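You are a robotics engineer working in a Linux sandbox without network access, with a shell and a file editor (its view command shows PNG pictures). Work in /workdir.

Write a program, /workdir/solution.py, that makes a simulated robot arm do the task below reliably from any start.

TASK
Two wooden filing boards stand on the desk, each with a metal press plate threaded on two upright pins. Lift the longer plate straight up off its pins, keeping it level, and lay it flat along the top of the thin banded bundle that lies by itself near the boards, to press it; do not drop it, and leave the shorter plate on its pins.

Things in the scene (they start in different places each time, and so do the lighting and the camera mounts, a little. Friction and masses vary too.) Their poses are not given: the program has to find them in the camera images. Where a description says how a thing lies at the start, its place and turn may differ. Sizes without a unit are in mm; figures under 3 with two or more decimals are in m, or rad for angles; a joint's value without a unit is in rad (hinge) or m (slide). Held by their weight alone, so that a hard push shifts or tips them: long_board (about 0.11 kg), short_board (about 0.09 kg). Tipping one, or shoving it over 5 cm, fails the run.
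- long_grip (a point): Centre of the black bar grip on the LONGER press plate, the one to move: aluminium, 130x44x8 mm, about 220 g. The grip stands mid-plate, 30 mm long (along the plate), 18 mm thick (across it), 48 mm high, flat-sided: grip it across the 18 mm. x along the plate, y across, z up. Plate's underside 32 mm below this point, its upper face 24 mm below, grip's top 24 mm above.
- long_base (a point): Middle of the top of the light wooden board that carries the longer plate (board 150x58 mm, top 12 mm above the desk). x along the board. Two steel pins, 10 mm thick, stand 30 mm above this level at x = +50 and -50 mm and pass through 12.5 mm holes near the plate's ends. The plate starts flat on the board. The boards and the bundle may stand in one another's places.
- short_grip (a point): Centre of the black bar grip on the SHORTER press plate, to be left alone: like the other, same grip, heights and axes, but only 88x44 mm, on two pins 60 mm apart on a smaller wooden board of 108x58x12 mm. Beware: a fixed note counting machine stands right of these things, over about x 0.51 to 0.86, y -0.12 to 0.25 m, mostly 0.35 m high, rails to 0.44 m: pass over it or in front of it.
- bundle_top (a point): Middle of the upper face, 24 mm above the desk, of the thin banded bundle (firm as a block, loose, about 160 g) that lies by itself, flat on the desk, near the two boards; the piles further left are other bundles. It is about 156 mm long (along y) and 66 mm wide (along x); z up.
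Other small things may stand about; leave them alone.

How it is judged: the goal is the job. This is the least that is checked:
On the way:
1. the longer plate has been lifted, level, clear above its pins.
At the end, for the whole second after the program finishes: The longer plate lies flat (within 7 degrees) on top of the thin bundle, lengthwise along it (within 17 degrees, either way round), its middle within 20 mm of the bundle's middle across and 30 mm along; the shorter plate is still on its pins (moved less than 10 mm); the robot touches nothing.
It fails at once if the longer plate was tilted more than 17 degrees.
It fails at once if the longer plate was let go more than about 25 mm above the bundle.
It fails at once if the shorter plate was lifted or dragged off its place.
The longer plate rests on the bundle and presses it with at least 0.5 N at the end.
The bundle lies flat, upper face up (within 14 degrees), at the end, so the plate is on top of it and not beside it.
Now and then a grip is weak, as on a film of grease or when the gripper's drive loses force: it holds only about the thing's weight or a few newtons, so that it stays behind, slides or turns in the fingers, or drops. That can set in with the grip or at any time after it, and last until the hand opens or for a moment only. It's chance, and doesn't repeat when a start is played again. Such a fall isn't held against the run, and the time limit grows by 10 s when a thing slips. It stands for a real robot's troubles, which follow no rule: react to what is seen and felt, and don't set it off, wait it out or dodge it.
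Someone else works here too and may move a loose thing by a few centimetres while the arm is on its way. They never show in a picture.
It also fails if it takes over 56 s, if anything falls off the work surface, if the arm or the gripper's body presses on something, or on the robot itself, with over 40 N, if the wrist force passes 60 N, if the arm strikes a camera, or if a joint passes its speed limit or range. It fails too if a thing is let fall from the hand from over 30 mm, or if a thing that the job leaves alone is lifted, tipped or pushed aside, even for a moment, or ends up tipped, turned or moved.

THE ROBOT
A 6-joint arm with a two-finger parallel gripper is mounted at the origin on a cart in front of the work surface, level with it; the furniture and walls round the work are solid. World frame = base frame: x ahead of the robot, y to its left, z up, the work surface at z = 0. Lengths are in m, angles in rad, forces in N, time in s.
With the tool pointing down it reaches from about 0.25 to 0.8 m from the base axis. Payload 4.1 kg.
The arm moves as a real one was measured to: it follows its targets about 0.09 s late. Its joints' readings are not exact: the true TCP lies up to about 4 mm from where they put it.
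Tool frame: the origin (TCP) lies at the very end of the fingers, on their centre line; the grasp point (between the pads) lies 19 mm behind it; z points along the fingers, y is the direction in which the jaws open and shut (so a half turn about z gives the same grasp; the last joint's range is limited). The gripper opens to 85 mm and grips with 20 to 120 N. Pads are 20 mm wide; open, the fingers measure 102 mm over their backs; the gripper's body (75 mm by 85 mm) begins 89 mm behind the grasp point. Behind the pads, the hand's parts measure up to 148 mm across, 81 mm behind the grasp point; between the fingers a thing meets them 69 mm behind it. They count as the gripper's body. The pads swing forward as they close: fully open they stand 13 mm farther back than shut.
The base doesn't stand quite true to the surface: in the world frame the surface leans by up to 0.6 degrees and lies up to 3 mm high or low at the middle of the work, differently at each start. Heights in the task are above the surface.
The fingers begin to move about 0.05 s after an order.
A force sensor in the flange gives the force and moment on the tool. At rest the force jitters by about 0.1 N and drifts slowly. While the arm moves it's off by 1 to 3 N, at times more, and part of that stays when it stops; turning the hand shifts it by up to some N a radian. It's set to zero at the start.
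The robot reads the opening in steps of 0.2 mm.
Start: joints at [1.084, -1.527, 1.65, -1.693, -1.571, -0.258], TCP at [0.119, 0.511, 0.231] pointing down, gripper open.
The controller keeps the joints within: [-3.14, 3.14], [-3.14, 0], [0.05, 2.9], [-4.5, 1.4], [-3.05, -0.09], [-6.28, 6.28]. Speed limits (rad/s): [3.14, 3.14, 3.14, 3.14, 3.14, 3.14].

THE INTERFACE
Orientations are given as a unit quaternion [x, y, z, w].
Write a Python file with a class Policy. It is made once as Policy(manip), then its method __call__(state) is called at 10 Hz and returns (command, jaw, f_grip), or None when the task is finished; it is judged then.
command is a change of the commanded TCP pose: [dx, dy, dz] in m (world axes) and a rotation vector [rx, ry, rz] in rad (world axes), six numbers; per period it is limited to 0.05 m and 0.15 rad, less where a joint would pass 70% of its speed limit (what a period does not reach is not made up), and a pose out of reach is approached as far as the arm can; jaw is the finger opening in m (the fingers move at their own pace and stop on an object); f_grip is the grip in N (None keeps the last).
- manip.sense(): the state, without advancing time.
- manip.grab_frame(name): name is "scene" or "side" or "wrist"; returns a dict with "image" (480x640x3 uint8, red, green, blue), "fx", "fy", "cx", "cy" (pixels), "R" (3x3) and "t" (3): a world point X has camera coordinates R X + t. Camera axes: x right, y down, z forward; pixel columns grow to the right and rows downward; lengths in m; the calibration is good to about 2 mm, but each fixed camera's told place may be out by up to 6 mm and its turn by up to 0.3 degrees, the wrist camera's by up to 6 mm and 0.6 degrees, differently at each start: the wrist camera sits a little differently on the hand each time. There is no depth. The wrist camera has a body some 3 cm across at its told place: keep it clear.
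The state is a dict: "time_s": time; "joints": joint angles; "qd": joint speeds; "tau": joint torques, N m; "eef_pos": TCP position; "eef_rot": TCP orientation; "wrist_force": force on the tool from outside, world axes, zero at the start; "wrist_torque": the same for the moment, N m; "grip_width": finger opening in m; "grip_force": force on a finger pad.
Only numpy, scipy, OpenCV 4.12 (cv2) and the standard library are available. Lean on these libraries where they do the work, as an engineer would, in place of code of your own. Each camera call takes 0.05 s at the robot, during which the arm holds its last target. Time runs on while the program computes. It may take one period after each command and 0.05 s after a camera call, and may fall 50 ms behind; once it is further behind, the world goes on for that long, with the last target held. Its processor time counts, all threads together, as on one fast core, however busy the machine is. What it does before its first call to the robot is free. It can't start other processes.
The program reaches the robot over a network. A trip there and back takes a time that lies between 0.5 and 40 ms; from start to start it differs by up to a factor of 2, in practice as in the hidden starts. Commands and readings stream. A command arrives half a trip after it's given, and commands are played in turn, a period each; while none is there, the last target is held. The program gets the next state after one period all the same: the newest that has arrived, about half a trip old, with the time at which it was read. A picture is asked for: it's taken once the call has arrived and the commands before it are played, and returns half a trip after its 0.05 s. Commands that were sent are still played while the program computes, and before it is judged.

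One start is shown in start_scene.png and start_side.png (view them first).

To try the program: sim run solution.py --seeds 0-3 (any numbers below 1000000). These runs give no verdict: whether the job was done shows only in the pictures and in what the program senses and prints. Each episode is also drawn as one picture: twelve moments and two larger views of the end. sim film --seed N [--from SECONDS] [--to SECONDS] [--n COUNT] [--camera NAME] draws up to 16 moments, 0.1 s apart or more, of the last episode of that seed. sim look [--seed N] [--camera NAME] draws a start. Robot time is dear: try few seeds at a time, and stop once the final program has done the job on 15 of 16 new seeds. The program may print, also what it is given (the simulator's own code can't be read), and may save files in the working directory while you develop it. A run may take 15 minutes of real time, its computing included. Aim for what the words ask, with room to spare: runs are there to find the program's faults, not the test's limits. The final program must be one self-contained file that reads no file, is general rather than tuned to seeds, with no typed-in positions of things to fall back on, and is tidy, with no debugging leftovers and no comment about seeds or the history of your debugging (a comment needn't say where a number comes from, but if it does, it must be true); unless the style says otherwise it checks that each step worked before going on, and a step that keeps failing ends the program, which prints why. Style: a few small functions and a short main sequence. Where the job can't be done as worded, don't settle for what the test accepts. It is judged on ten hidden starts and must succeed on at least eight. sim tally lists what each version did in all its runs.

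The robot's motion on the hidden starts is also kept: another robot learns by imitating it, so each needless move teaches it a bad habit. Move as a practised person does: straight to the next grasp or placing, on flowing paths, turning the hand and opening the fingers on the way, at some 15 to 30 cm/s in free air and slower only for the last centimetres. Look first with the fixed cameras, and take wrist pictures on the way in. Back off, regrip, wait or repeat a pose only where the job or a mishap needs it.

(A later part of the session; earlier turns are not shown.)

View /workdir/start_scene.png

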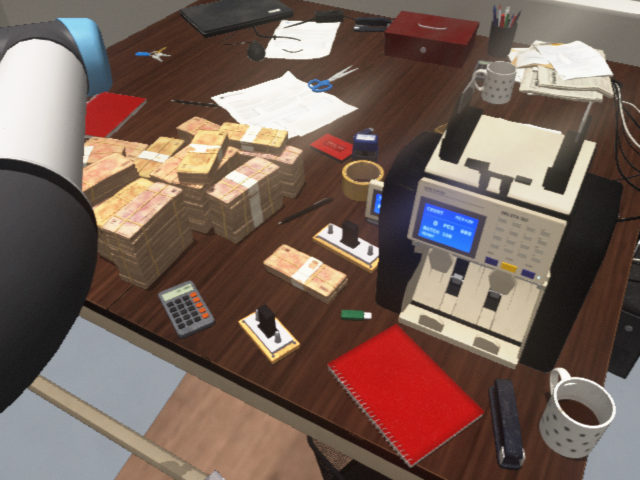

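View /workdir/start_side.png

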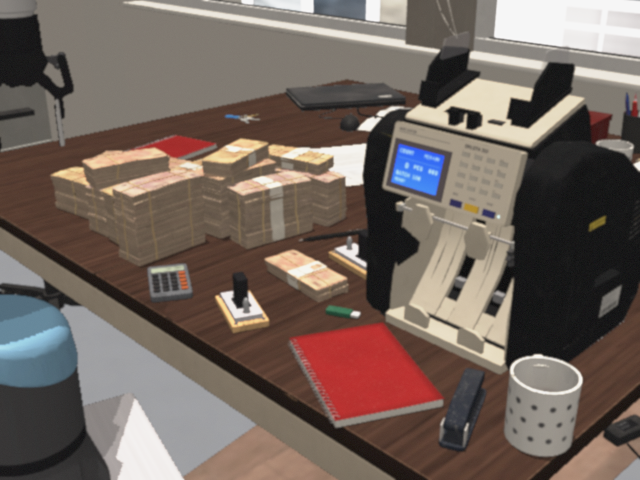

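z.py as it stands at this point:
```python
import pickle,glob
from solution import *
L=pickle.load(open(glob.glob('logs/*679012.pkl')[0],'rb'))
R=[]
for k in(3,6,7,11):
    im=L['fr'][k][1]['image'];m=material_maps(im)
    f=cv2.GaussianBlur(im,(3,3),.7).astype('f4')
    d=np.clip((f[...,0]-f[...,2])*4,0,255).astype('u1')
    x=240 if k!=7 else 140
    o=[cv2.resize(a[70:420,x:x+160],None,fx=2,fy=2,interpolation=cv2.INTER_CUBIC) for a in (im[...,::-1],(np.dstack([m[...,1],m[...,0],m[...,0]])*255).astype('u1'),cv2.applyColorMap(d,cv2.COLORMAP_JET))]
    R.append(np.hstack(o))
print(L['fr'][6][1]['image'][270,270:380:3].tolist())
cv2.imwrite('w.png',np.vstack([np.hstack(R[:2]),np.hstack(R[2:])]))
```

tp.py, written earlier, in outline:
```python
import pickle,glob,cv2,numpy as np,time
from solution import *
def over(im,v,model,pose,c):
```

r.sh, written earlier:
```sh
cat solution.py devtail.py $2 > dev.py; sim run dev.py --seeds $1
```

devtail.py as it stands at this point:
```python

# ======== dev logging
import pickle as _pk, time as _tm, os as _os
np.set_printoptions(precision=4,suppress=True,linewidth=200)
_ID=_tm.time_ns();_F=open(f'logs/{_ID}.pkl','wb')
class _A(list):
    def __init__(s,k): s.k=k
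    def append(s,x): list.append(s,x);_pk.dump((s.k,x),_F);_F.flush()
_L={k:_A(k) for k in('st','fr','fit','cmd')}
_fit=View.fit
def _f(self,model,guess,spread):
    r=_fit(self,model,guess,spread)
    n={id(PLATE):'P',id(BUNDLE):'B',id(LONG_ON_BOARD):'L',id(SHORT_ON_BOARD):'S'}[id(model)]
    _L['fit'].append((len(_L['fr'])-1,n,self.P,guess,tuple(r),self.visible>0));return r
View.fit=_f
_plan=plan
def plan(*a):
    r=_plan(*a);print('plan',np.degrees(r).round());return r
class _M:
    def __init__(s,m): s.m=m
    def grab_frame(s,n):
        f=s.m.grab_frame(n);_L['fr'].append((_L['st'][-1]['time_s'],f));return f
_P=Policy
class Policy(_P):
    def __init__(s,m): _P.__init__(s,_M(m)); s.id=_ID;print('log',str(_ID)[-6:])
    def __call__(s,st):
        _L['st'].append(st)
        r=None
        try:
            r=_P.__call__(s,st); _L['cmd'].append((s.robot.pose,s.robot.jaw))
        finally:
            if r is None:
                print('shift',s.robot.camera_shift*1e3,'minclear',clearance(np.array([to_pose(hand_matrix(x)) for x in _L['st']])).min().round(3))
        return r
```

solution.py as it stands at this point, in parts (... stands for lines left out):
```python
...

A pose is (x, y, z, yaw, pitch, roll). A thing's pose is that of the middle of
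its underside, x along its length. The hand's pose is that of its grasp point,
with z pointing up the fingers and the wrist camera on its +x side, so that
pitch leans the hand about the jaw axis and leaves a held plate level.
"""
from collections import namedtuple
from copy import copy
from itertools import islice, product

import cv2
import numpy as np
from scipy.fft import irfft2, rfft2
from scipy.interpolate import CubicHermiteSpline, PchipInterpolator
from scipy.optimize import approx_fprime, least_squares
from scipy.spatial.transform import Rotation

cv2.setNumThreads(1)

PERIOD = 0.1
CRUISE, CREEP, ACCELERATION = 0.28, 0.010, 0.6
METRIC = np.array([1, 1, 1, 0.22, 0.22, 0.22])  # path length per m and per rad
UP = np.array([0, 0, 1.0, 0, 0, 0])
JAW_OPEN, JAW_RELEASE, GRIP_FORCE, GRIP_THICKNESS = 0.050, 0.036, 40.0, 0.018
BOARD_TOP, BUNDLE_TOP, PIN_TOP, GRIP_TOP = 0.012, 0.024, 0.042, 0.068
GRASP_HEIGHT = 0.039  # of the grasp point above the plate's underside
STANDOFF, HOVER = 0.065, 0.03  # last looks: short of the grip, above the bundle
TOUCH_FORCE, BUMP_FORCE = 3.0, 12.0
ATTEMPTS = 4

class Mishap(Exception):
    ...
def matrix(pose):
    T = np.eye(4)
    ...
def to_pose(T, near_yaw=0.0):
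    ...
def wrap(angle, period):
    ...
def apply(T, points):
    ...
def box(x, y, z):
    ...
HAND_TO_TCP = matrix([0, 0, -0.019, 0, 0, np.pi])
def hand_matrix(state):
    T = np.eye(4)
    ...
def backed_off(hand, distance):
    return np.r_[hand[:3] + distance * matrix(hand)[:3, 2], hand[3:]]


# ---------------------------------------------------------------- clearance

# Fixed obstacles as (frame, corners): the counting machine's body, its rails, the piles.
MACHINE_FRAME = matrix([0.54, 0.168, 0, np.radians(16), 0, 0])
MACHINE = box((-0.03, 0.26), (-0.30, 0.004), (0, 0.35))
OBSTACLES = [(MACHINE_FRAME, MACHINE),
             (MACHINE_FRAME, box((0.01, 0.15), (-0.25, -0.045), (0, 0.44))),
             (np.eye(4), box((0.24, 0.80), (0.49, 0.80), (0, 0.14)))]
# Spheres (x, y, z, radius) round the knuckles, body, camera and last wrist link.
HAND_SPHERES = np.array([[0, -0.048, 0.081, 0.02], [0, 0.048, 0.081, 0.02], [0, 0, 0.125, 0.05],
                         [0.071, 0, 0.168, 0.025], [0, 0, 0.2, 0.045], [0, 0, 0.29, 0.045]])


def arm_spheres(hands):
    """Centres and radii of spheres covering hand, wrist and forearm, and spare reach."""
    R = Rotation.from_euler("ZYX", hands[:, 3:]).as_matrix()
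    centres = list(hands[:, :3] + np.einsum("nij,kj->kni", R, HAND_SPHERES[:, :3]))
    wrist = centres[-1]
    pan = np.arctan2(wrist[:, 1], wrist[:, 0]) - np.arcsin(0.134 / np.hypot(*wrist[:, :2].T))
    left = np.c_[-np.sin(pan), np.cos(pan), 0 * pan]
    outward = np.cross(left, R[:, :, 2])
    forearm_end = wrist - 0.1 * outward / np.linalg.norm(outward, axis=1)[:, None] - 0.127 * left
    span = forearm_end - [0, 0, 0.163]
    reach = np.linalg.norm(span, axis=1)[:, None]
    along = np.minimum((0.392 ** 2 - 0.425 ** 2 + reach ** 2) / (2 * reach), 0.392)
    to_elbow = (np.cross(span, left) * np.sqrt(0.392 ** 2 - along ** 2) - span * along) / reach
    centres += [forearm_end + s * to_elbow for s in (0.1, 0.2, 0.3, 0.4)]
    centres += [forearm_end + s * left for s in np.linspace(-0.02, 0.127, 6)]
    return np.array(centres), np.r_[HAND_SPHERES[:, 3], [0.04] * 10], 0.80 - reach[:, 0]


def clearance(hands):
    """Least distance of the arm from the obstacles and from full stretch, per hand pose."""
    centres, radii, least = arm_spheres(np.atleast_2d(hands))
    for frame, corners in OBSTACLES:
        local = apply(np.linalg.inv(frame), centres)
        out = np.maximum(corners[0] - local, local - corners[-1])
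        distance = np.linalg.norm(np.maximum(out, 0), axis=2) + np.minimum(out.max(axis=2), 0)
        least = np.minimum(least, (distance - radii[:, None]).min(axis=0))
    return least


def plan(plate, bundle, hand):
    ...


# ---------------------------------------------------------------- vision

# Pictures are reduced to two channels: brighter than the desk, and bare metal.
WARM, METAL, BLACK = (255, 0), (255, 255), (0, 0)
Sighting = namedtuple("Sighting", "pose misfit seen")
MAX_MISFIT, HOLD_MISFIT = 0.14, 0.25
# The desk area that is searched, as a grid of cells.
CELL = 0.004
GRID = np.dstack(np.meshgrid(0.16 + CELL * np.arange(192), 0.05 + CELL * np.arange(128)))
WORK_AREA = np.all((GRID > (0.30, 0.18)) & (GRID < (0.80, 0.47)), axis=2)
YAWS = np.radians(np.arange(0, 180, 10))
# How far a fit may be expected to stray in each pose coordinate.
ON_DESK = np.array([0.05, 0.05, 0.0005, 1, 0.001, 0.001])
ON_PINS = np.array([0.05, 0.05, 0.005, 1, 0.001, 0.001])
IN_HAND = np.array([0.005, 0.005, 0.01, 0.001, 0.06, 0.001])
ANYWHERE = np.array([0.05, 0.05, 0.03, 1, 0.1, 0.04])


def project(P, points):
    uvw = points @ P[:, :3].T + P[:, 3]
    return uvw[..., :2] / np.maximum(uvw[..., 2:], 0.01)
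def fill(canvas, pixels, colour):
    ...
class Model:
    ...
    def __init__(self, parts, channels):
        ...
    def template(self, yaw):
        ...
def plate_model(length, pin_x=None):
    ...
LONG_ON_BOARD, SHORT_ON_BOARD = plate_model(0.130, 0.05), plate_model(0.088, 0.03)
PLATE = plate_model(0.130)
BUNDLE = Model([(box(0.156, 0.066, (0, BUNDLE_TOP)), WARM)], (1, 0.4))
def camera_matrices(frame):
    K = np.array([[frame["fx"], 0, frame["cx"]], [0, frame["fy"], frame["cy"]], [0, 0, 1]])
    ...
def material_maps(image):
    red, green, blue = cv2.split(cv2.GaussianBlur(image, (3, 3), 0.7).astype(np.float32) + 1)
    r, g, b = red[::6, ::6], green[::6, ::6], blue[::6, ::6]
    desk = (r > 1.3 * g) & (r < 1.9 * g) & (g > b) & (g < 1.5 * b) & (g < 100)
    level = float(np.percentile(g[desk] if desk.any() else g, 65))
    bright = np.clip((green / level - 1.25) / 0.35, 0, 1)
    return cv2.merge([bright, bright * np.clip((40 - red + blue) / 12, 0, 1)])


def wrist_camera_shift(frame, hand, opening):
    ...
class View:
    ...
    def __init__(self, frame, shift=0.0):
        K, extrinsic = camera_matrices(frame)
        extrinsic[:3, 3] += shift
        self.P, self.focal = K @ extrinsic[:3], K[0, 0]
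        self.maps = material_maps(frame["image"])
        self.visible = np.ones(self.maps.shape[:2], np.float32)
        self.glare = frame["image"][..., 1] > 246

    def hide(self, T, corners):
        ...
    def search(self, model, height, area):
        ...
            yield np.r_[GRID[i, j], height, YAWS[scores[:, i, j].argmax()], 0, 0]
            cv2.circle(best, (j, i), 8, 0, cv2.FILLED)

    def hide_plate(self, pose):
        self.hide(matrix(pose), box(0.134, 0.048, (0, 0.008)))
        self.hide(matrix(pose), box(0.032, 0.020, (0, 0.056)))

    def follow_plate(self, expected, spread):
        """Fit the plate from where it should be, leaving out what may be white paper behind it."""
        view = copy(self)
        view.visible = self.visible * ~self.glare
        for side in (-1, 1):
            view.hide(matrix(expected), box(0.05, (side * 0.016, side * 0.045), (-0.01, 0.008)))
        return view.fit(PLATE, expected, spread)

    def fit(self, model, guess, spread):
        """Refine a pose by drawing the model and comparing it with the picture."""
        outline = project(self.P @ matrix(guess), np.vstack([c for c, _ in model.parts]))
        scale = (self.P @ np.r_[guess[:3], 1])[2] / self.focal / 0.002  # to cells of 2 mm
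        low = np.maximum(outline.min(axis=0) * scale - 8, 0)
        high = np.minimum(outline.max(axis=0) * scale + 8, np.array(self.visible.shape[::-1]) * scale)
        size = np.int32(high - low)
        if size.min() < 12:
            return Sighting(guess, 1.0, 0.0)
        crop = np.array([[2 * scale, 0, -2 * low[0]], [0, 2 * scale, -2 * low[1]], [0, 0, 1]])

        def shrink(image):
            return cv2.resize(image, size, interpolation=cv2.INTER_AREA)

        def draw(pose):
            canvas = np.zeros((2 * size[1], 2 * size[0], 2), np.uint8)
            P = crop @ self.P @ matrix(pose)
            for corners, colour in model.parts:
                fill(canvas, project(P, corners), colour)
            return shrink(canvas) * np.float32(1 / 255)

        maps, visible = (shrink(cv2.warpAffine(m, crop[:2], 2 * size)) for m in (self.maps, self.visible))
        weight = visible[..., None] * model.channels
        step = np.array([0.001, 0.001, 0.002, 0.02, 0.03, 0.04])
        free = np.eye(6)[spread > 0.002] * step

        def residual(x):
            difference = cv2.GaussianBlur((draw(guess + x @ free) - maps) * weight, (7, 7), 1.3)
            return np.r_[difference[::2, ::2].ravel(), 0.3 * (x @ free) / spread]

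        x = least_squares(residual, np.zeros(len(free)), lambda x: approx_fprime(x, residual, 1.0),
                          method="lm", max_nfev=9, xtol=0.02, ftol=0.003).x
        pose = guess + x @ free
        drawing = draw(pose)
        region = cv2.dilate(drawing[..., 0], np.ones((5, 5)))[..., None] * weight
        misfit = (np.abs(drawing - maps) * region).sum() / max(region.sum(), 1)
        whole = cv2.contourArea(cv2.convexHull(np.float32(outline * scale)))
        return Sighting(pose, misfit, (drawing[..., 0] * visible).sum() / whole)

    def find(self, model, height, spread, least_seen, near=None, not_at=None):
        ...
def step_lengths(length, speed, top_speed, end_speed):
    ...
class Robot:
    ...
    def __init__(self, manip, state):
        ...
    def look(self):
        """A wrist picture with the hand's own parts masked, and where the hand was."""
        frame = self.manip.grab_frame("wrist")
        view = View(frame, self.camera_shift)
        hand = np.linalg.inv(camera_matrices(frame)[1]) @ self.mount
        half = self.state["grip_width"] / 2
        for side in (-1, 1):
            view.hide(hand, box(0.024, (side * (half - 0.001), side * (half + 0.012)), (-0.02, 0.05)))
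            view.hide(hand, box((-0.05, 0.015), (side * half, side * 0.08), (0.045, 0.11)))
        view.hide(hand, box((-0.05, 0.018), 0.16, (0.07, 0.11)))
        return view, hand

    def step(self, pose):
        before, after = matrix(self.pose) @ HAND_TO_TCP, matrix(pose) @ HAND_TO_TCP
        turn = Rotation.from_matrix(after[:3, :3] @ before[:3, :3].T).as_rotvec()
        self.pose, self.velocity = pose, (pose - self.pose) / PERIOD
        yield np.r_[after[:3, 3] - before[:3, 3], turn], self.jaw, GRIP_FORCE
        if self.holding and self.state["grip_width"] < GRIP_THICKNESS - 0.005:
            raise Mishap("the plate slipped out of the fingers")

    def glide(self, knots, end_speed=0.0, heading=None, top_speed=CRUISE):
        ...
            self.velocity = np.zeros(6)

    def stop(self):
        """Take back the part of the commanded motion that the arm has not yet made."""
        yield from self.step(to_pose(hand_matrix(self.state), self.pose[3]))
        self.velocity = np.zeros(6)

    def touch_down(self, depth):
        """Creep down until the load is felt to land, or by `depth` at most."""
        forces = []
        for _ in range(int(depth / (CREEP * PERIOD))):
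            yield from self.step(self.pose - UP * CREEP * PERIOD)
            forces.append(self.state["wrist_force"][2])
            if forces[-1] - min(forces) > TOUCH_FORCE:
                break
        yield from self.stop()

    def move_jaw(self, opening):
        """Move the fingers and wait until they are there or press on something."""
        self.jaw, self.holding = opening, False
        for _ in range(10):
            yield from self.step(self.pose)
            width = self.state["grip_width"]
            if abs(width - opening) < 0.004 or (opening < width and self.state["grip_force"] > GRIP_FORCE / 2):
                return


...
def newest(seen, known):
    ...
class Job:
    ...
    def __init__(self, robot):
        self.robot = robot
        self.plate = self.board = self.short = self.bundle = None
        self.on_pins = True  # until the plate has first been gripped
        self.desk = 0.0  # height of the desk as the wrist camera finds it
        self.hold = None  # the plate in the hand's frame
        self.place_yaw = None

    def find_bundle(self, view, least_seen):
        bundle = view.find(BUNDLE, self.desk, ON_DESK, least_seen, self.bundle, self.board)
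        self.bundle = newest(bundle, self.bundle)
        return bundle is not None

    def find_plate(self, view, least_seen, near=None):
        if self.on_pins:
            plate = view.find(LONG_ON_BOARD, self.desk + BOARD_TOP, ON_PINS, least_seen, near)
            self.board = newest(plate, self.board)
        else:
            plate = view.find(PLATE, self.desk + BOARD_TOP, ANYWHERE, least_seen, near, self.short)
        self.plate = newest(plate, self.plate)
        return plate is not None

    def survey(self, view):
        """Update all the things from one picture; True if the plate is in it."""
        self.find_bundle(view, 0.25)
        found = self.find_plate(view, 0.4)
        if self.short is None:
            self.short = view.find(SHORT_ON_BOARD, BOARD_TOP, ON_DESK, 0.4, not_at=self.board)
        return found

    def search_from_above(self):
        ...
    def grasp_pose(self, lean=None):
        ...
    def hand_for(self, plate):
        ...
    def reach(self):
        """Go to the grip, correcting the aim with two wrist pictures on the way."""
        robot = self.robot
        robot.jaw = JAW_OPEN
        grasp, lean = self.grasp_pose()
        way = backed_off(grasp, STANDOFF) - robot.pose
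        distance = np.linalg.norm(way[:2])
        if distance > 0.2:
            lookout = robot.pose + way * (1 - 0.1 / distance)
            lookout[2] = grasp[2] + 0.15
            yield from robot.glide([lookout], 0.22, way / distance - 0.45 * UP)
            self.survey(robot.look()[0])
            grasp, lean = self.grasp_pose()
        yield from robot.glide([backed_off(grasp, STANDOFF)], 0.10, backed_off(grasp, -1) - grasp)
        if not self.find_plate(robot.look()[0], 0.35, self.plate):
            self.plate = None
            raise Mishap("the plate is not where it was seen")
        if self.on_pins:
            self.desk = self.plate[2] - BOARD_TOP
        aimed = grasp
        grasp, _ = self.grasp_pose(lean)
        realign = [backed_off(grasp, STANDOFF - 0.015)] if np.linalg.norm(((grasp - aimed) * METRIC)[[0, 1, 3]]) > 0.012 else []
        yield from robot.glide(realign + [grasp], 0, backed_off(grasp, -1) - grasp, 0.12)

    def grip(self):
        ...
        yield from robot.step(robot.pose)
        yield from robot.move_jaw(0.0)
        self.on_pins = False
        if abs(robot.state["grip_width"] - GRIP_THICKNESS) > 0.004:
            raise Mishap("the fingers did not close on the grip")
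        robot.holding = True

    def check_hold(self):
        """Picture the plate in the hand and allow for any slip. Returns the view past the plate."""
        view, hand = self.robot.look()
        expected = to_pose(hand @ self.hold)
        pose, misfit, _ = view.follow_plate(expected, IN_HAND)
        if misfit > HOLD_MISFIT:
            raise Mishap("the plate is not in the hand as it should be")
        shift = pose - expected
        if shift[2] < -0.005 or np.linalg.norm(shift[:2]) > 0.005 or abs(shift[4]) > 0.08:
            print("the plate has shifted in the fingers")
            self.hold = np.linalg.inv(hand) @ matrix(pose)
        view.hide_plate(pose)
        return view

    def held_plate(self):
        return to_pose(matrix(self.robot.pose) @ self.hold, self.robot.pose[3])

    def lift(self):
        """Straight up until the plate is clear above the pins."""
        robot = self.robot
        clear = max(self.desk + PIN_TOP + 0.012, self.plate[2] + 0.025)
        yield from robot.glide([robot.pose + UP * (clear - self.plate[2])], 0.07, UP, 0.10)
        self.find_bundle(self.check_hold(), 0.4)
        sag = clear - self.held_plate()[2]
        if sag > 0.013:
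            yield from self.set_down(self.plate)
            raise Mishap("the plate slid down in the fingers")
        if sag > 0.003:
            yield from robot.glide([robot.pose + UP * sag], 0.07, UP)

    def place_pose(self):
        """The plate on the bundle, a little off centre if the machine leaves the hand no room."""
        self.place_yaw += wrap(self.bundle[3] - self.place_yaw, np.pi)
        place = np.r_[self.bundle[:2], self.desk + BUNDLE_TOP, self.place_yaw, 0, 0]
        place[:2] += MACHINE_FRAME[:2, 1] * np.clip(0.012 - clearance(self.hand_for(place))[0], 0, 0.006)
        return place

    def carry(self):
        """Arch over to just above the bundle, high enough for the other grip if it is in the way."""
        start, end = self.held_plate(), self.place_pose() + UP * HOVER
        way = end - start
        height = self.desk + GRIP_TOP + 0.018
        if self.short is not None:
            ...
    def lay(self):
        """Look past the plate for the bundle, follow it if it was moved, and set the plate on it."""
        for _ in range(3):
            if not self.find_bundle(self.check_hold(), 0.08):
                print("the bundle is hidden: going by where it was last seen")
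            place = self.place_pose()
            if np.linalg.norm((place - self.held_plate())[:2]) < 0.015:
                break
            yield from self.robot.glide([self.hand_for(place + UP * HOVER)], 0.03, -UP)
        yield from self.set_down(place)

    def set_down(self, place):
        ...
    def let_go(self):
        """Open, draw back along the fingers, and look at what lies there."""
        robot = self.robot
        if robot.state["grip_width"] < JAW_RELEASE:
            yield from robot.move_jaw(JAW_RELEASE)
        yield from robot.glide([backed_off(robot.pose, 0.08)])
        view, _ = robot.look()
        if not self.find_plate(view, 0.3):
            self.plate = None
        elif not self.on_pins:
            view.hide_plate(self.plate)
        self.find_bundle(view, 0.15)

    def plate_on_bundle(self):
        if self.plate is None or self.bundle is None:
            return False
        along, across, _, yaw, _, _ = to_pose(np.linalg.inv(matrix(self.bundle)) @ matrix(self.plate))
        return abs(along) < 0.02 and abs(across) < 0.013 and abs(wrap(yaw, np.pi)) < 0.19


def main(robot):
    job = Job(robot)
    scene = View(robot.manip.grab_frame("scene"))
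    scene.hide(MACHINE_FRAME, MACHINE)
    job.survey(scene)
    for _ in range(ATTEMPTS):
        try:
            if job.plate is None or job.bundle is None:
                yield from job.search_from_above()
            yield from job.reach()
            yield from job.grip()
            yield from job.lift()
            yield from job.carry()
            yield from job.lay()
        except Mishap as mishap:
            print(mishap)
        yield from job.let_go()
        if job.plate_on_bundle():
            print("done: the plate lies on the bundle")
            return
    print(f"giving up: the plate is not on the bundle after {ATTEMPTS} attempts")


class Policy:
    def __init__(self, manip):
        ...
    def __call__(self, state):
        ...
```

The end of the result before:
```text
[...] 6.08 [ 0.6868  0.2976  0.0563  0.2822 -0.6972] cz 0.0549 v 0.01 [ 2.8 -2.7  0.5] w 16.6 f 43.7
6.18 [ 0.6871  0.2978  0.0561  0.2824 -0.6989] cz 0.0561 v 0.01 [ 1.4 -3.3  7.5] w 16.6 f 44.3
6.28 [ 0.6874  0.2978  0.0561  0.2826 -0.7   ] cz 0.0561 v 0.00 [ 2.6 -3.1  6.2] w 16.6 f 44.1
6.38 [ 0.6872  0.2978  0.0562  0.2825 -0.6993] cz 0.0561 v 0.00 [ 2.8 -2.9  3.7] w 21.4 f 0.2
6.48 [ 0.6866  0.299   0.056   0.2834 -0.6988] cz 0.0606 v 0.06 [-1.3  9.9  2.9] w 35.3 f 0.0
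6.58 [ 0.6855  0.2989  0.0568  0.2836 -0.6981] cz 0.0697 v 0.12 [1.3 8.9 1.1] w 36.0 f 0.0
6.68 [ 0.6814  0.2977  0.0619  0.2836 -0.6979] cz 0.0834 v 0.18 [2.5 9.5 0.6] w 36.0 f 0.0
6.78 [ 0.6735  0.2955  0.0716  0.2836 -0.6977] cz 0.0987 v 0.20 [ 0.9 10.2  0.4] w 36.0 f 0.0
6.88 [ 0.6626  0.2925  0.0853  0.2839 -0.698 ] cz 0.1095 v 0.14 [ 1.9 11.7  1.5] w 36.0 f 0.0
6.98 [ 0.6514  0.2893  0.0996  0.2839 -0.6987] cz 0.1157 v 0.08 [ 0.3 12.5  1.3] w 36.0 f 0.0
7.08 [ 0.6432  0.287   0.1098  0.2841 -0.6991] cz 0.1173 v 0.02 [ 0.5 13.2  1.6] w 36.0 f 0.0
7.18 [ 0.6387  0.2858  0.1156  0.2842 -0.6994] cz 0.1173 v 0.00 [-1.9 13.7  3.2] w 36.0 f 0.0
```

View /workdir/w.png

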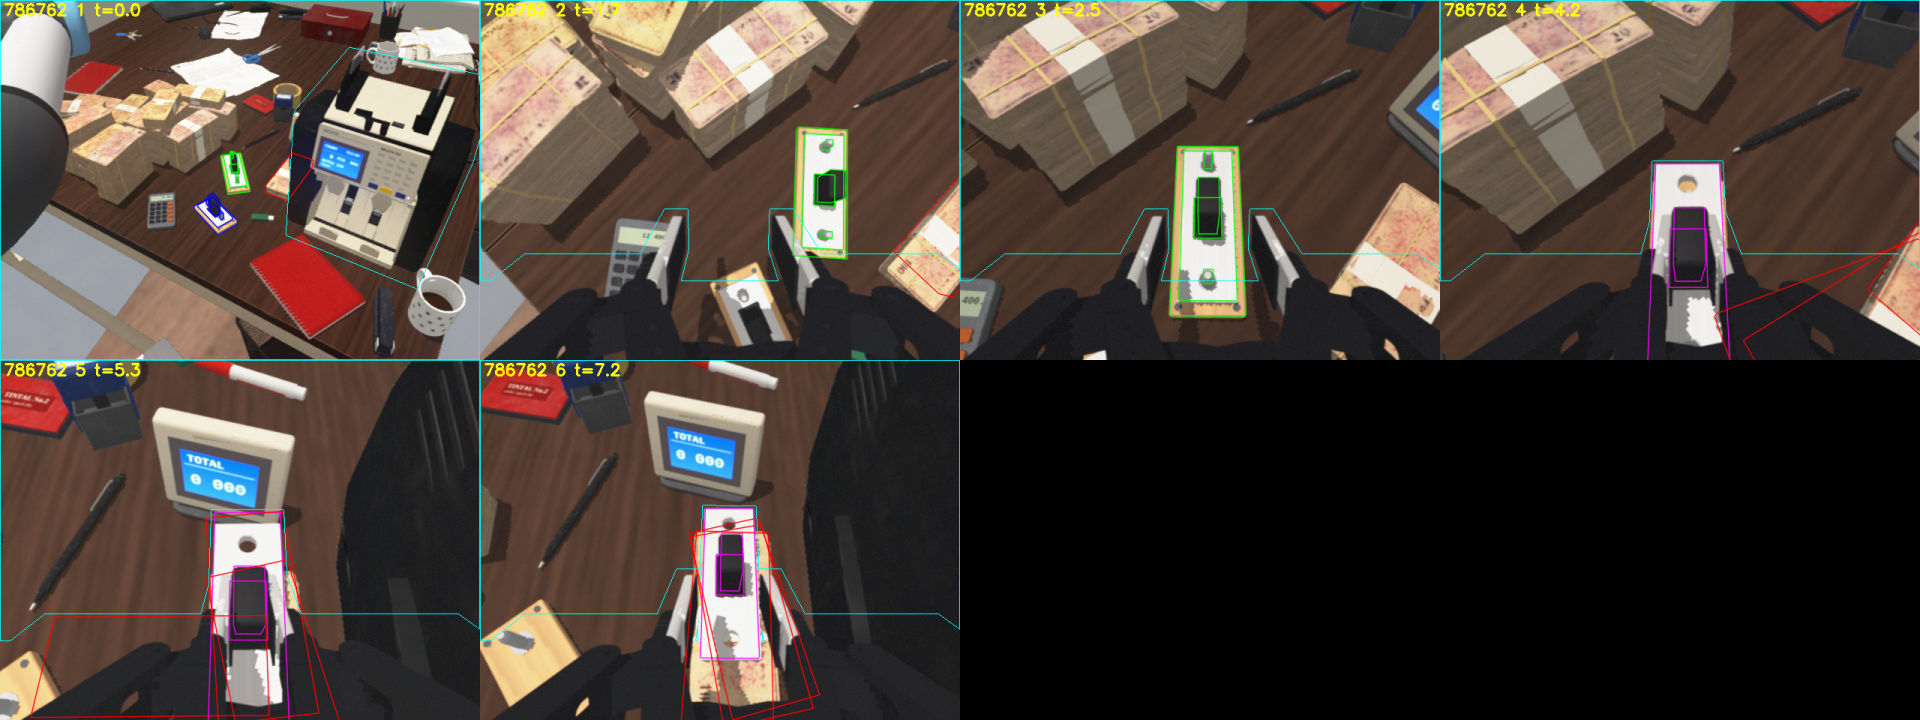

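```bash
cd /workdir; python3 - <<'E'
s=open('solution.py').read()
def R(a,b):
    global s
    assert s.count(a)==1,a
    s=s.replace(a,b)
def B(a,b,new):
    global s
    i=s.index(a);j=s.index(b,i) if b else len(s)
    s=s[:i]+new+s[j:]
R("0.050, 0.036, 40.0","0.050, 0.030, 40.0")
R("MACHINE = box((-0.03, 0.26), (-0.30, 0.004), (0, 0.35))","MACHINE = box((-0.04, 0.26), (-0.30, 0.014), (0, 0.35))")
B("# Spheres (x, y, z","def arm_spheres",'''# Spheres (x, y, z, radius) round the knuckles, body, camera and last wrist link.
HAND_SPHERES = np.array([[0, -0.05, 0.081, 0.02], [0, 0.05, 0.081, 0.02], [0, 0, 0.125, 0.048],
                         [0.071, 0, 0.168, 0.03], [0, 0, 0.2, 0.045], [0, 0, 0.29, 0.045]])
HAND_MARGIN, ARM_MARGIN = 0.010, 0.025


''')
R("[0.04] * 10]","[0.043] * 10]")
B("def clearance(","# ------",'''def crowding(hands):
    """How far the gripper and the arm come within their margins of the obstacles, per hand pose."""
    centres, radii, spare_reach = arm_spheres(np.atleast_2d(hands))
    gap = np.inf
    for frame, corners in OBSTACLES:
        local = apply(np.linalg.inv(frame), centres)
        out = np.maximum(corners[0] - local, local - corners[-1])
        distance = np.linalg.norm(np.maximum(out, 0), axis=2) + np.minimum(out.max(axis=2), 0)
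        gap = np.minimum(gap, distance - radii[:, None])
    arm_gap = np.minimum(gap[5:].min(axis=0), spare_reach)
    return np.maximum(HAND_MARGIN - gap[:5].min(axis=0), 0) + np.maximum(ARM_MARGIN - arm_gap, 0)


def with_room(hand, limit):
    """The hand's pose, shifted sideways by up to `limit` if that eases crowding."""
    shifts = limit * np.array([(x, y) for x, y in product(np.linspace(-1, 1, 9), repeat=2) if np.hypot(x, y) <= 1])
    hands = hand + np.pad(shifts, ((0, 0), (0, 4)))
    return hands[np.argmin(3 * crowding(hands) + np.linalg.norm(shifts, axis=1))]


def plan(plate, bundle, hand):
    """Grasp yaw, lean and placing yaw with the least turning that keeps the arm off the machine.

    The hand only leans towards its camera, which then sees past the held plate.
    """
    options = []
    for flip, long_way, lean in product((0, 1), (0, 1), np.radians(np.arange(0, 51, 5))):
        first, second = wrap(plate[3] - hand[3], np.pi), wrap(bundle[3] - plate[3], np.pi)
        first -= flip * np.copysign(np.pi, first)
        second -= long_way * np.copysign(np.pi, second)
        options.append((hand[3] + first, lean, hand[3] + first + second))
    yaw, lean, end_yaw = np.array(options).T
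    worst = np.zeros((3, len(yaw)))  # at the grasp, on the way, at the bundle
    for stage, s in ((0, 0), (1, 0.25), (1, 0.5), (1, 0.75), (2, 1)):
        point = (1 - s) * plate[:3] + s * (bundle[:3] + [0, 0, BUNDLE_TOP])
        point = np.tile(point + [0, 0, GRASP_HEIGHT + 0.04 * (stage == 1)], (len(yaw), 1))
        worst[stage] = np.maximum(worst[stage], crowding(np.c_[point, (1 - s) * yaw + s * end_yaw, lean, 0 * yaw]))
    turning = 0.6 * np.abs(yaw - hand[3]) + np.abs(end_yaw - yaw) + lean + np.abs(lean - hand[4]) / 2
    wound_up = np.abs(np.c_[yaw, end_yaw] - np.pi / 2).max(axis=1) > 4.5
    return options[np.argmin(turning + 120 * worst.sum(axis=0) + 100 * wound_up)]


''')
R('''    return cv2.merge([bright, bright * np.clip((40 - red + blue) / 12, 0, 1)])''','''    tint_limit = np.clip(34 - 1.1 * (green - 225), 12, 34)  # overexposure bleaches the paper
    return cv2.merge([bright, bright * np.clip(0.5 + (tint_limit - red + blue) / 10, 0, 1)])''')
R('''        self.glare = frame["image"][..., 1] > 246\n''','')
B("    def follow_plate","    def fit(",'''    def follow_plate(self, expected):
        """Pose of the plate, which is taken to be as expected unless clearly seen to differ."""
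        view = copy(self)
        view.visible = self.visible.copy()
        for side in (-1, 1):  # the bundle's white band may lie behind these edges
            view.hide(matrix(expected), box(0.05, (side * 0.016, side * 0.045), (-0.01, 0.008)))
        kept, shifted = (view.fit(PLATE, expected, spread) for spread in (HELD_FAST, SLIDING))
        best = shifted if shifted.misfit < kept.misfit - 0.04 else kept._replace(pose=expected)
        return best.pose if best.misfit < HOLD_MISFIT else None

''')
R("IN_HAND = np.array([0.005, 0.005, 0.01, 0.001, 0.06, 0.001])","HELD_FAST = np.array([0.0003, 0.0003, 0, 0, 0, 0])\nSLIDING = np.array([0.005, 0.005, 0.02, 0, 0.1, 0])")
R("[0.05, 0.05, 0.0005, 1, 0.001, 0.001]","[0.01, 0.01, 0, 0.3, 0, 0]")
R("[0.05, 0.05, 0.005, 1, 0.001, 0.001]","[0.01, 0.01, 0.005, 0.3, 0, 0]")
R("np.eye(6)[spread > 0.002] * step","np.diag(step)[spread > 0]")
R("0.3 * (x @ free) / spread]","0.3 * x * step[spread > 0] / spread[spread > 0]]")
R('''        weight = visible[..., None] * model.channels
''','''        weight = visible[..., None] * model.channels
        whole = cv2.contourArea(cv2.convexHull(np.float32(outline * scale)))
        if (draw(guess)[..., 0] * visible).sum() < 0.03 * whole:
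            return Sighting(guess, 1.0, 0.0)
''')
R('''        whole = cv2.contourArea(cv2.convexHull(np.float32(outline * scale)))
        return''','        return')
B("    def find(","# ------",'''    def find(self, model, height, spread, least_seen, known=None, not_at=None):
        """The model's pose, or None. A `known` pose is refined, and left only for a better one nearby."""
        area = WORK_AREA if known is None else np.linalg.norm(GRID - known[:2], axis=2) < 0.07
        if not_at is not None:
            area = area & (np.linalg.norm(GRID - not_at[:2], axis=2) > 0.05)
        best, bar = None, MAX_MISFIT
        guesses = chain([] if known is None else [known], self.search(model, height, area))
        for guess in islice(guesses, 3):
            pose, misfit, seen = self.fit(model, guess, spread)
            if misfit < bar and seen > least_seen:
                best, bar = pose, misfit - 0.03
                if misfit < GOOD_MISFIT:
                    break
        return best


''')
R("import islice","import chain, islice")
R("MAX_MISFIT, HOLD_MISFIT = 0.14, 0.25","GOOD_MISFIT, MAX_MISFIT, HOLD_MISFIT = 0.10, 0.155, 0.22")
B("        for side in (-1, 1):\n            view.hide(hand","        return view, hand",'''        for side in (-1, 1):
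            finger = box(0.024, (side * (half - 0.001), side * (half + 0.012)), (-0.02, 0.05))
            root = box((-0.05, 0.015), (side * half, side * (half + 0.016)), (0.04, 0.11))
            knuckle = box((-0.05, 0.016), (side * half, side * 0.076), (0.075, 0.11))
            view.hide(hand, finger)
            view.hide(hand, np.vstack([root, knuckle]))
        view.hide(hand, box((-0.05, 0.018), 0.16, (0.08, 0.11)))
''')
R('''            raise Mishap("the plate slipped out''','''            self.holding = False
            raise Mishap("the plate slipped out''')
B("    def touch_down","    def move_jaw",'''    def touch_down(self, depth, speed=CREEP):
        """Creep down until the load is felt to land, or by `depth` at most."""
        forces = []
        for _ in range(int(depth / (speed * PERIOD))):
            yield from self.step(self.pose - UP * speed * PERIOD)
            forces.append(self.state["wrist_force"][2])
            if forces[-1] - min(forces) > TOUCH_FORCE:
                break
        yield from self.stop()

''')
B("    def find_plate","    def survey",'''    def find_plate(self, view, least_seen, known=None):
        if self.on_pins:
            plate = view.find(LONG_ON_BOARD, self.desk + BOARD_TOP, ON_PINS, least_seen, known)
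            self.board = newest(plate, self.board)
        else:
            plate = view.find(PLATE, self.desk + BOARD_TOP, ANYWHERE, least_seen, known, self.short)
            if plate is not None:
                plate[4:] *= np.abs(plate[4:]) > 0.06  # a smaller tilt is only noise
                shift = plate - self.board
                self.on_pins = np.linalg.norm(shift[:3] * (1, 1, 0.6)) < 0.007 and not plate[4:].any()
        self.plate = newest(plate, self.plate)
        return plate is not None

''')
R('''        if not self.find_plate(robot.look()[0], 0.35, self.plate):''','''        view, _ = robot.look()
        if not self.find_plate(view, 0.35, self.plate):''')
R('''            self.desk = self.plate[2] - BOARD_TOP
''','''            self.desk = self.bundle[2] = self.plate[2] - BOARD_TOP
        self.gap = 0.003 if self.on_pins else 0.008
''')
R("        self.place_yaw = None\n","        self.place_yaw = None\n        self.gap = None  # how far above the bundle to begin feeling for it\n")
B("    def check_hold","    def held_plate",'''    def check_hold(self):
        """Picture the plate in the hand and allow for any slip. Returns the view past the plate."""
        view, hand = self.robot.look()
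        expected = to_pose(hand @ self.hold)
        plate = view.follow_plate(expected)
        if plate is None:
            raise Mishap("the plate is not in the hand as it should be")
        if plate is not expected:
            print("the plate has shifted in the fingers")
            self.hold, self.gap = np.linalg.inv(hand) @ matrix(plate), 0.008
        view.hide_plate(plate)
        return view

''')
R('''            yield from self.set_down(self.plate)
''','')
B("    def place_pose","    def carry",'''    def place_pose(self):
        """The plate on the bundle, a little off centre if the machine leaves the hand no room."""
        self.place_yaw += wrap(self.bundle[3] - self.place_yaw, np.pi)
        place = np.r_[self.bundle[:2], self.desk + BUNDLE_TOP, self.place_yaw, 0, 0]
        hand = self.hand_for(place)
        return place + with_room(hand, 0.011) - hand

''')
B("        yield from self.set_down(place)","    def plate_on_bundle",'''        yield from self.robot.glide([self.hand_for(place + UP * self.gap)], 2 * CREEP, -UP, 0.08)
        yield from self.robot.touch_down(self.gap + 0.015)

    def put_down(self):
        """After a mishap, lower the plate onto whatever is beneath it rather than drop it."""
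        with suppress(Mishap):
            if self.robot.holding:
                yield from self.robot.touch_down(self.robot.pose[2] - self.desk - GRASP_HEIGHT, 2 * CREEP)

    def let_go(self):
        """Open, draw back along the fingers, and look at what lies there."""
        robot = self.robot
        expected = self.held_plate() if robot.holding else None
        if robot.state["grip_width"] < JAW_RELEASE:
            yield from robot.move_jaw(JAW_RELEASE)
        yield from robot.glide([backed_off(robot.pose, 0.045), with_room(backed_off(robot.pose, 0.08), 0.015)])
        view, _ = robot.look()
        if not self.find_plate(view, 0.3):
            self.plate = None if expected is None else view.follow_plate(expected)
        if self.plate is not None:
            view.hide_plate(self.plate)
        self.find_bundle(view, 0.12)

''')
R("abs(along) < 0.02 and abs(across) < 0.013 and abs(wrap(yaw, np.pi)) < 0.19","abs(along) < 0.022 and abs(across) < 0.016 and abs(wrap(yaw, np.pi)) < 0.2")
R("            print(mishap)\n","            print(mishap)\n            yield from job.put_down()\n")
R("from copy import","from contextlib import suppress\nfrom copy import")
open('solution.py','w').write(s)
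s=open('devtail.py').read()
s=s.replace("'minclear',clearance(np.array([to_pose(hand_matrix(x)) for x in _L['st']])).min().round(3)","'crowd',crowding(np.array([to_pose(hand_matrix(x)) for x in _L['st']])).max().round(3)")
s+='''
_ob=Job.plate_on_bundle
def _o(self):
    if self.plate is not None and self.bundle is not None: print('rel',(to_pose(np.linalg.inv(matrix(self.bundle))@matrix(self.plate))*[1e3,1e3,1e3,57.3,57.3,57.3]).round(1))
    return _ob(self)
Job.plate_on_bundle=_o
'''
open('devtail.py','w').write(s)
E
cat > z.py <<'E'
from solution import *
np.set_printoptions(precision=3,suppress=True,linewidth=200)
r=np.radians
h=np.array([.119,.511,.25,1.342,0,0])
for p,b in [((.566,.405,57),(.661,.286,17)),((.38,.29,90),(.61,.355,105)),((.615,.345,95),(.46,.38,160)),((.6,.315,67),(.37,.285,120)),((.6,.32,104),(.385,.3,165)),((.51,.36,68),(.62,.35,81)),((.48,.365,105),(.627,.33,75)),((.526,.366,68),(.635,.33,83)),((.5,.36,90),(.62,.33,45)),((.5,.36,90),(.62,.31,160)),((.5,.36,90),(.62,.33,135)),((.4,.3,90),(.63,.33,10)),((.5,.36,90),(.68,.35,45)),((.7,.35,60),(.5,.35,45)),((.75,.36,57),(.4,.3,100)),((.5,.33,90),(.37,.3,100))]:
    P=np.array([p[0],p[1],.012,r(p[2]),0,0]);Bn=np.array([b[0],b[1],0,r(b[2]),0,0])
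    y,l,e=plan(P,Bn,h);hb=np.array([b[0],b[1],.063,e,l,0])
    print(p,b,np.degrees([y,l,e]).round(),crowding(np.array([[p[0],p[1],.051,y,l,0],hb,with_room(hb,.011)]))*1e3)
E
python3 z.py
```

```text
(0.566, 0.405, 57) (0.661, 0.286, 17) [237.  50. 197.] [ 0.    14.999  4.425]
(0.38, 0.29, 90) (0.61, 0.355, 105) [ 90.  20. 105.] [0. 0. 0.]
(0.615, 0.345, 95) (0.46, 0.38, 160) [ 95.  20. 160.] [0. 0. 0.]
(0.6, 0.315, 67) (0.37, 0.285, 120) [ 67.  30. 120.] [3.685 0.    0.   ]
(0.6, 0.32, 104) (0.385, 0.3, 165) [104.  25. 165.] [0. 0. 0.]
(0.51, 0.36, 68) (0.62, 0.35, 81) [68. 20. 81.] [0. 0. 0.]
(0.48, 0.365, 105) (0.627, 0.33, 75) [105.  25.  75.] [6.746 4.689 0.   ]
(0.526, 0.366, 68) (0.635, 0.33, 83) [68. 25. 83.] [6.746 0.082 0.082]
(0.5, 0.36, 90) (0.62, 0.33, 45) [ 90.  25. 225.] [ 6.746 23.658 12.985]
(0.5, 0.36, 90) (0.62, 0.31, 160) [ 90.  35. 160.] [32.106  9.833  1.028]
(0.5, 0.36, 90) (0.62, 0.33, 135) [ 90.  25. 135.] [6.746 3.798 0.   ]
(0.4, 0.3, 90) (0.63, 0.33, 10) [ 90.  35. 190.] [3.653 0.    0.   ]
(0.5, 0.36, 90) (0.68, 0.35, 45) [90. 20. 45.] [ 0.    44.195 36.619]
(0.7, 0.35, 60) (0.5, 0.35, 45) [60. 25. 45.] [30.146  0.     0.   ]
(0.75, 0.36, 57) (0.4, 0.3, 100) [ 57.  20. 100.] [58.897  0.     0.   ]
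(0.5, 0.33, 90) (0.37, 0.3, 100) [ 90.  20. 100.] [0. 0. 0.]
```

```bash
cd /workdir; python3 - <<'E'
s=open('solution.py').read()
def R(a,b):
    global s
    assert s.count(a)==1,a
    s=s.replace(a,b)
def B(a,b,new):
    global s
    i=s.index(a);j=s.index(b,i) if b else len(s)
    s=s[:i]+new+s[j:]
R("(np.eye(4), box((0.24, 0.80), (0.49, 0.80), (0, 0.14)))]","(np.eye(4), box((0.24, 0.80), (0.49, 0.80), (0, 0.125))),\n             (np.eye(4), box((0.24, 0.80), (0.57, 0.80), (0, 0.155)))]")
R("[0.071, 0, 0.168, 0.03]","[0.071, 0, 0.168, 0.024]")
B("def with_room","def plan(",'''def with_room(hand, limit):
    """The hand's pose, eased out of any crowding by moving the plate's ends `limit` at most."""
    if crowding(hand)[0] == 0:
        return hand
    shifts = np.array(list(product(np.linspace(-1, 1, 7), repeat=3)))
    shifts = limit * shifts[np.linalg.norm(shifts, axis=1) < 1.06]
    hands = np.tile(hand, (len(shifts), 1))
    hands[:, [0, 1, 3]] += shifts / (1, 1, 0.065)
    return hands[np.argmin(3 * crowding(hands) + np.linalg.norm(shifts, axis=1))]


''')
open('solution.py','w').write(s)
E
python3 z.py; cat > z2.py <<'E'
from tp import *
d=D[10]
o=[cv2.resize(d['scene']['image'][100:290,70:330,::-1],None,fx=3.5,fy=3.5,interpolation=cv2.INTER_CUBIC),cv2.resize(d['side']['image'][110:300,70:360,::-1],None,fx=3.5,fy=3.5,interpolation=cv2.INTER_CUBIC)]
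for im,n,off in zip(o,('scene','side'),((70,100),(70,110))):
    K,E=camera_matrices(d[n])
    for _,c in OBSTACLES[2:]:
        p=np.int32((project(K@E[:3],c)-off)*3.5)
        for i,j in((1,5),(1,3),(0,1),(0,4)): cv2.line(im,p[i],p[j],(0,255,0),1)
cv2.imwrite('w.png',np.hstack(o))
E
python3 z2.py
```

View /workdir/w.png

```text
(0.566, 0.405, 57) (0.661, 0.286, 17) [237.  50. 197.] [ 0.    14.999  0.   ]
(0.38, 0.29, 90) (0.61, 0.355, 105) [ 90.  20. 105.] [0. 0. 0.]
(0.615, 0.345, 95) (0.46, 0.38, 160) [ 95.  20. 160.] [0. 0. 0.]
(0.6, 0.315, 67) (0.37, 0.285, 120) [ 67.  35. 120.] [0. 0. 0.]
(0.6, 0.32, 104) (0.385, 0.3, 165) [104.  25. 165.] [0. 0. 0.]
(0.51, 0.36, 68) (0.62, 0.35, 81) [68. 20. 81.] [0. 0. 0.]
(0.48, 0.365, 105) (0.627, 0.33, 75) [105.  30.  75.] [0. 0. 0.]
(0.526, 0.366, 68) (0.635, 0.33, 83) [68. 25. 83.] [0.    0.082 0.082]
(0.5, 0.36, 90) (0.62, 0.33, 45) [90. 30. 45.] [ 0.    31.443 10.959]
(0.5, 0.36, 90) (0.62, 0.31, 160) [ 90.  35. 160.] [11.106  9.833  0.   ]
(0.5, 0.36, 90) (0.62, 0.33, 135) [ 90.  30. 135.] [0. 0. 0.]
(0.4, 0.3, 90) (0.63, 0.33, 10) [ 90.  35. 190.] [0. 0. 0.]
(0.5, 0.36, 90) (0.68, 0.35, 45) [90. 25. 45.] [ 0.    36.747 22.495]
(0.7, 0.35, 60) (0.5, 0.35, 45) [60. 25. 45.] [30.146  0.     0.   ]
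(0.75, 0.36, 57) (0.4, 0.3, 100) [ 57.  20. 100.] [58.897  0.     0.   ]
(0.5, 0.33, 90) (0.37, 0.3, 100) [ 90.  20. 100.] [0. 0. 0.]
```

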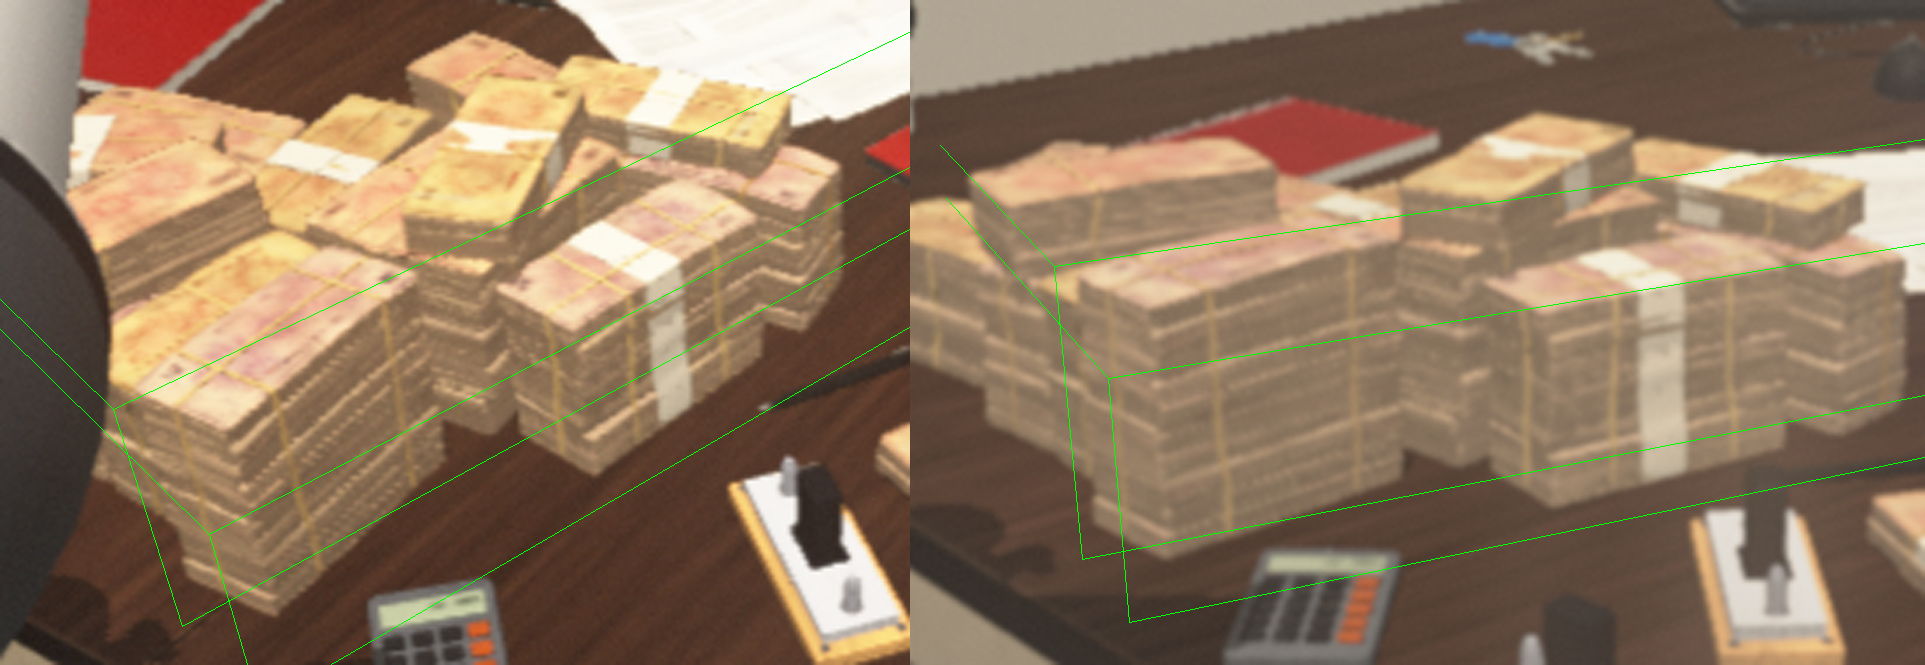

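```bash
cd /workdir; sed -i 's/(0.57, 0.80), (0, 0.155)/(0.54, 0.80), (0, 0.15)/; s/np.arange(0, 51, 5)/np.arange(0, 46, 5)/' solution.py; sh r.sh 0,5,6,7
```

```text
seed 0: ran (9.55 s)
  peaks (forces smoothed over 0.04 s; joint_speed as a share of its limit): {'wrist_N': 5.21, 'joint_speed': 0.44}
  printed:
    log 299174
    plan [235.  40. 197.]
    plan [237.  35. 196.]
    rel [-6.9  8.5 25.6 -3.4  0.   0. ]
    done: the plate lies on the bundle
    shift [ 2.6468  2.6657 -2.6717] crowd 0.007
seed 5: ran (9.17 s, 0.13 s of it while the program computed)
  peaks (forces smoothed over 0.04 s; joint_speed as a share of its limit): {'wrist_N': 9.5, 'joint_speed': 0.39}
  printed:
    log 688535
    plan [ 65.  35. 120.]
    plan [ 68.  35. 116.]
    rel [ 3.  -0.8 21.1  0.5  0.   0. ]
    done: the plate lies on the bundle
    shift [ 2.6775 -6.1128 -0.899 ] crowd 0.008
seed 6: ran (7.75 s, 0.1 s of it while the program computed)
  peaks (forces smoothed over 0.04 s; joint_speed as a share of its limit): {'wrist_N': 8.54, 'joint_speed': 0.27}
  printed:
    log 135239
    plan [87. 15. 92.]
    plan [89. 15. 93.]
    rel [-0.4  1.1 25.7 -0.3  0.   0. ]
    done: the plate lies on the bundle
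    shift [ 2.8013 -0.18   -5.265 ] crowd 0.0
seed 7: stopped at 5.14 s: the force at the wrist passed 60 N (5.14 s)
  peaks (forces smoothed over 0.04 s; joint_speed as a share of its limit): {'wrist_N': 61.19, 'joint_speed': 0.26}
  printed:
    log 157902
    plan [68. 20. 81.]
    plan [71. 20. 84.]
    the plate has shifted in the fingers
seed 0 drawn, picture: /workdir/pics/film_25_0.png
seed 5 drawn, picture: /workdir/pics/film_25_5.png
seed 6 drawn, picture: /workdir/pics/film_25_6.png
seed 7 drawn, picture: /workdir/pics/film_25_7.png
4 run
```

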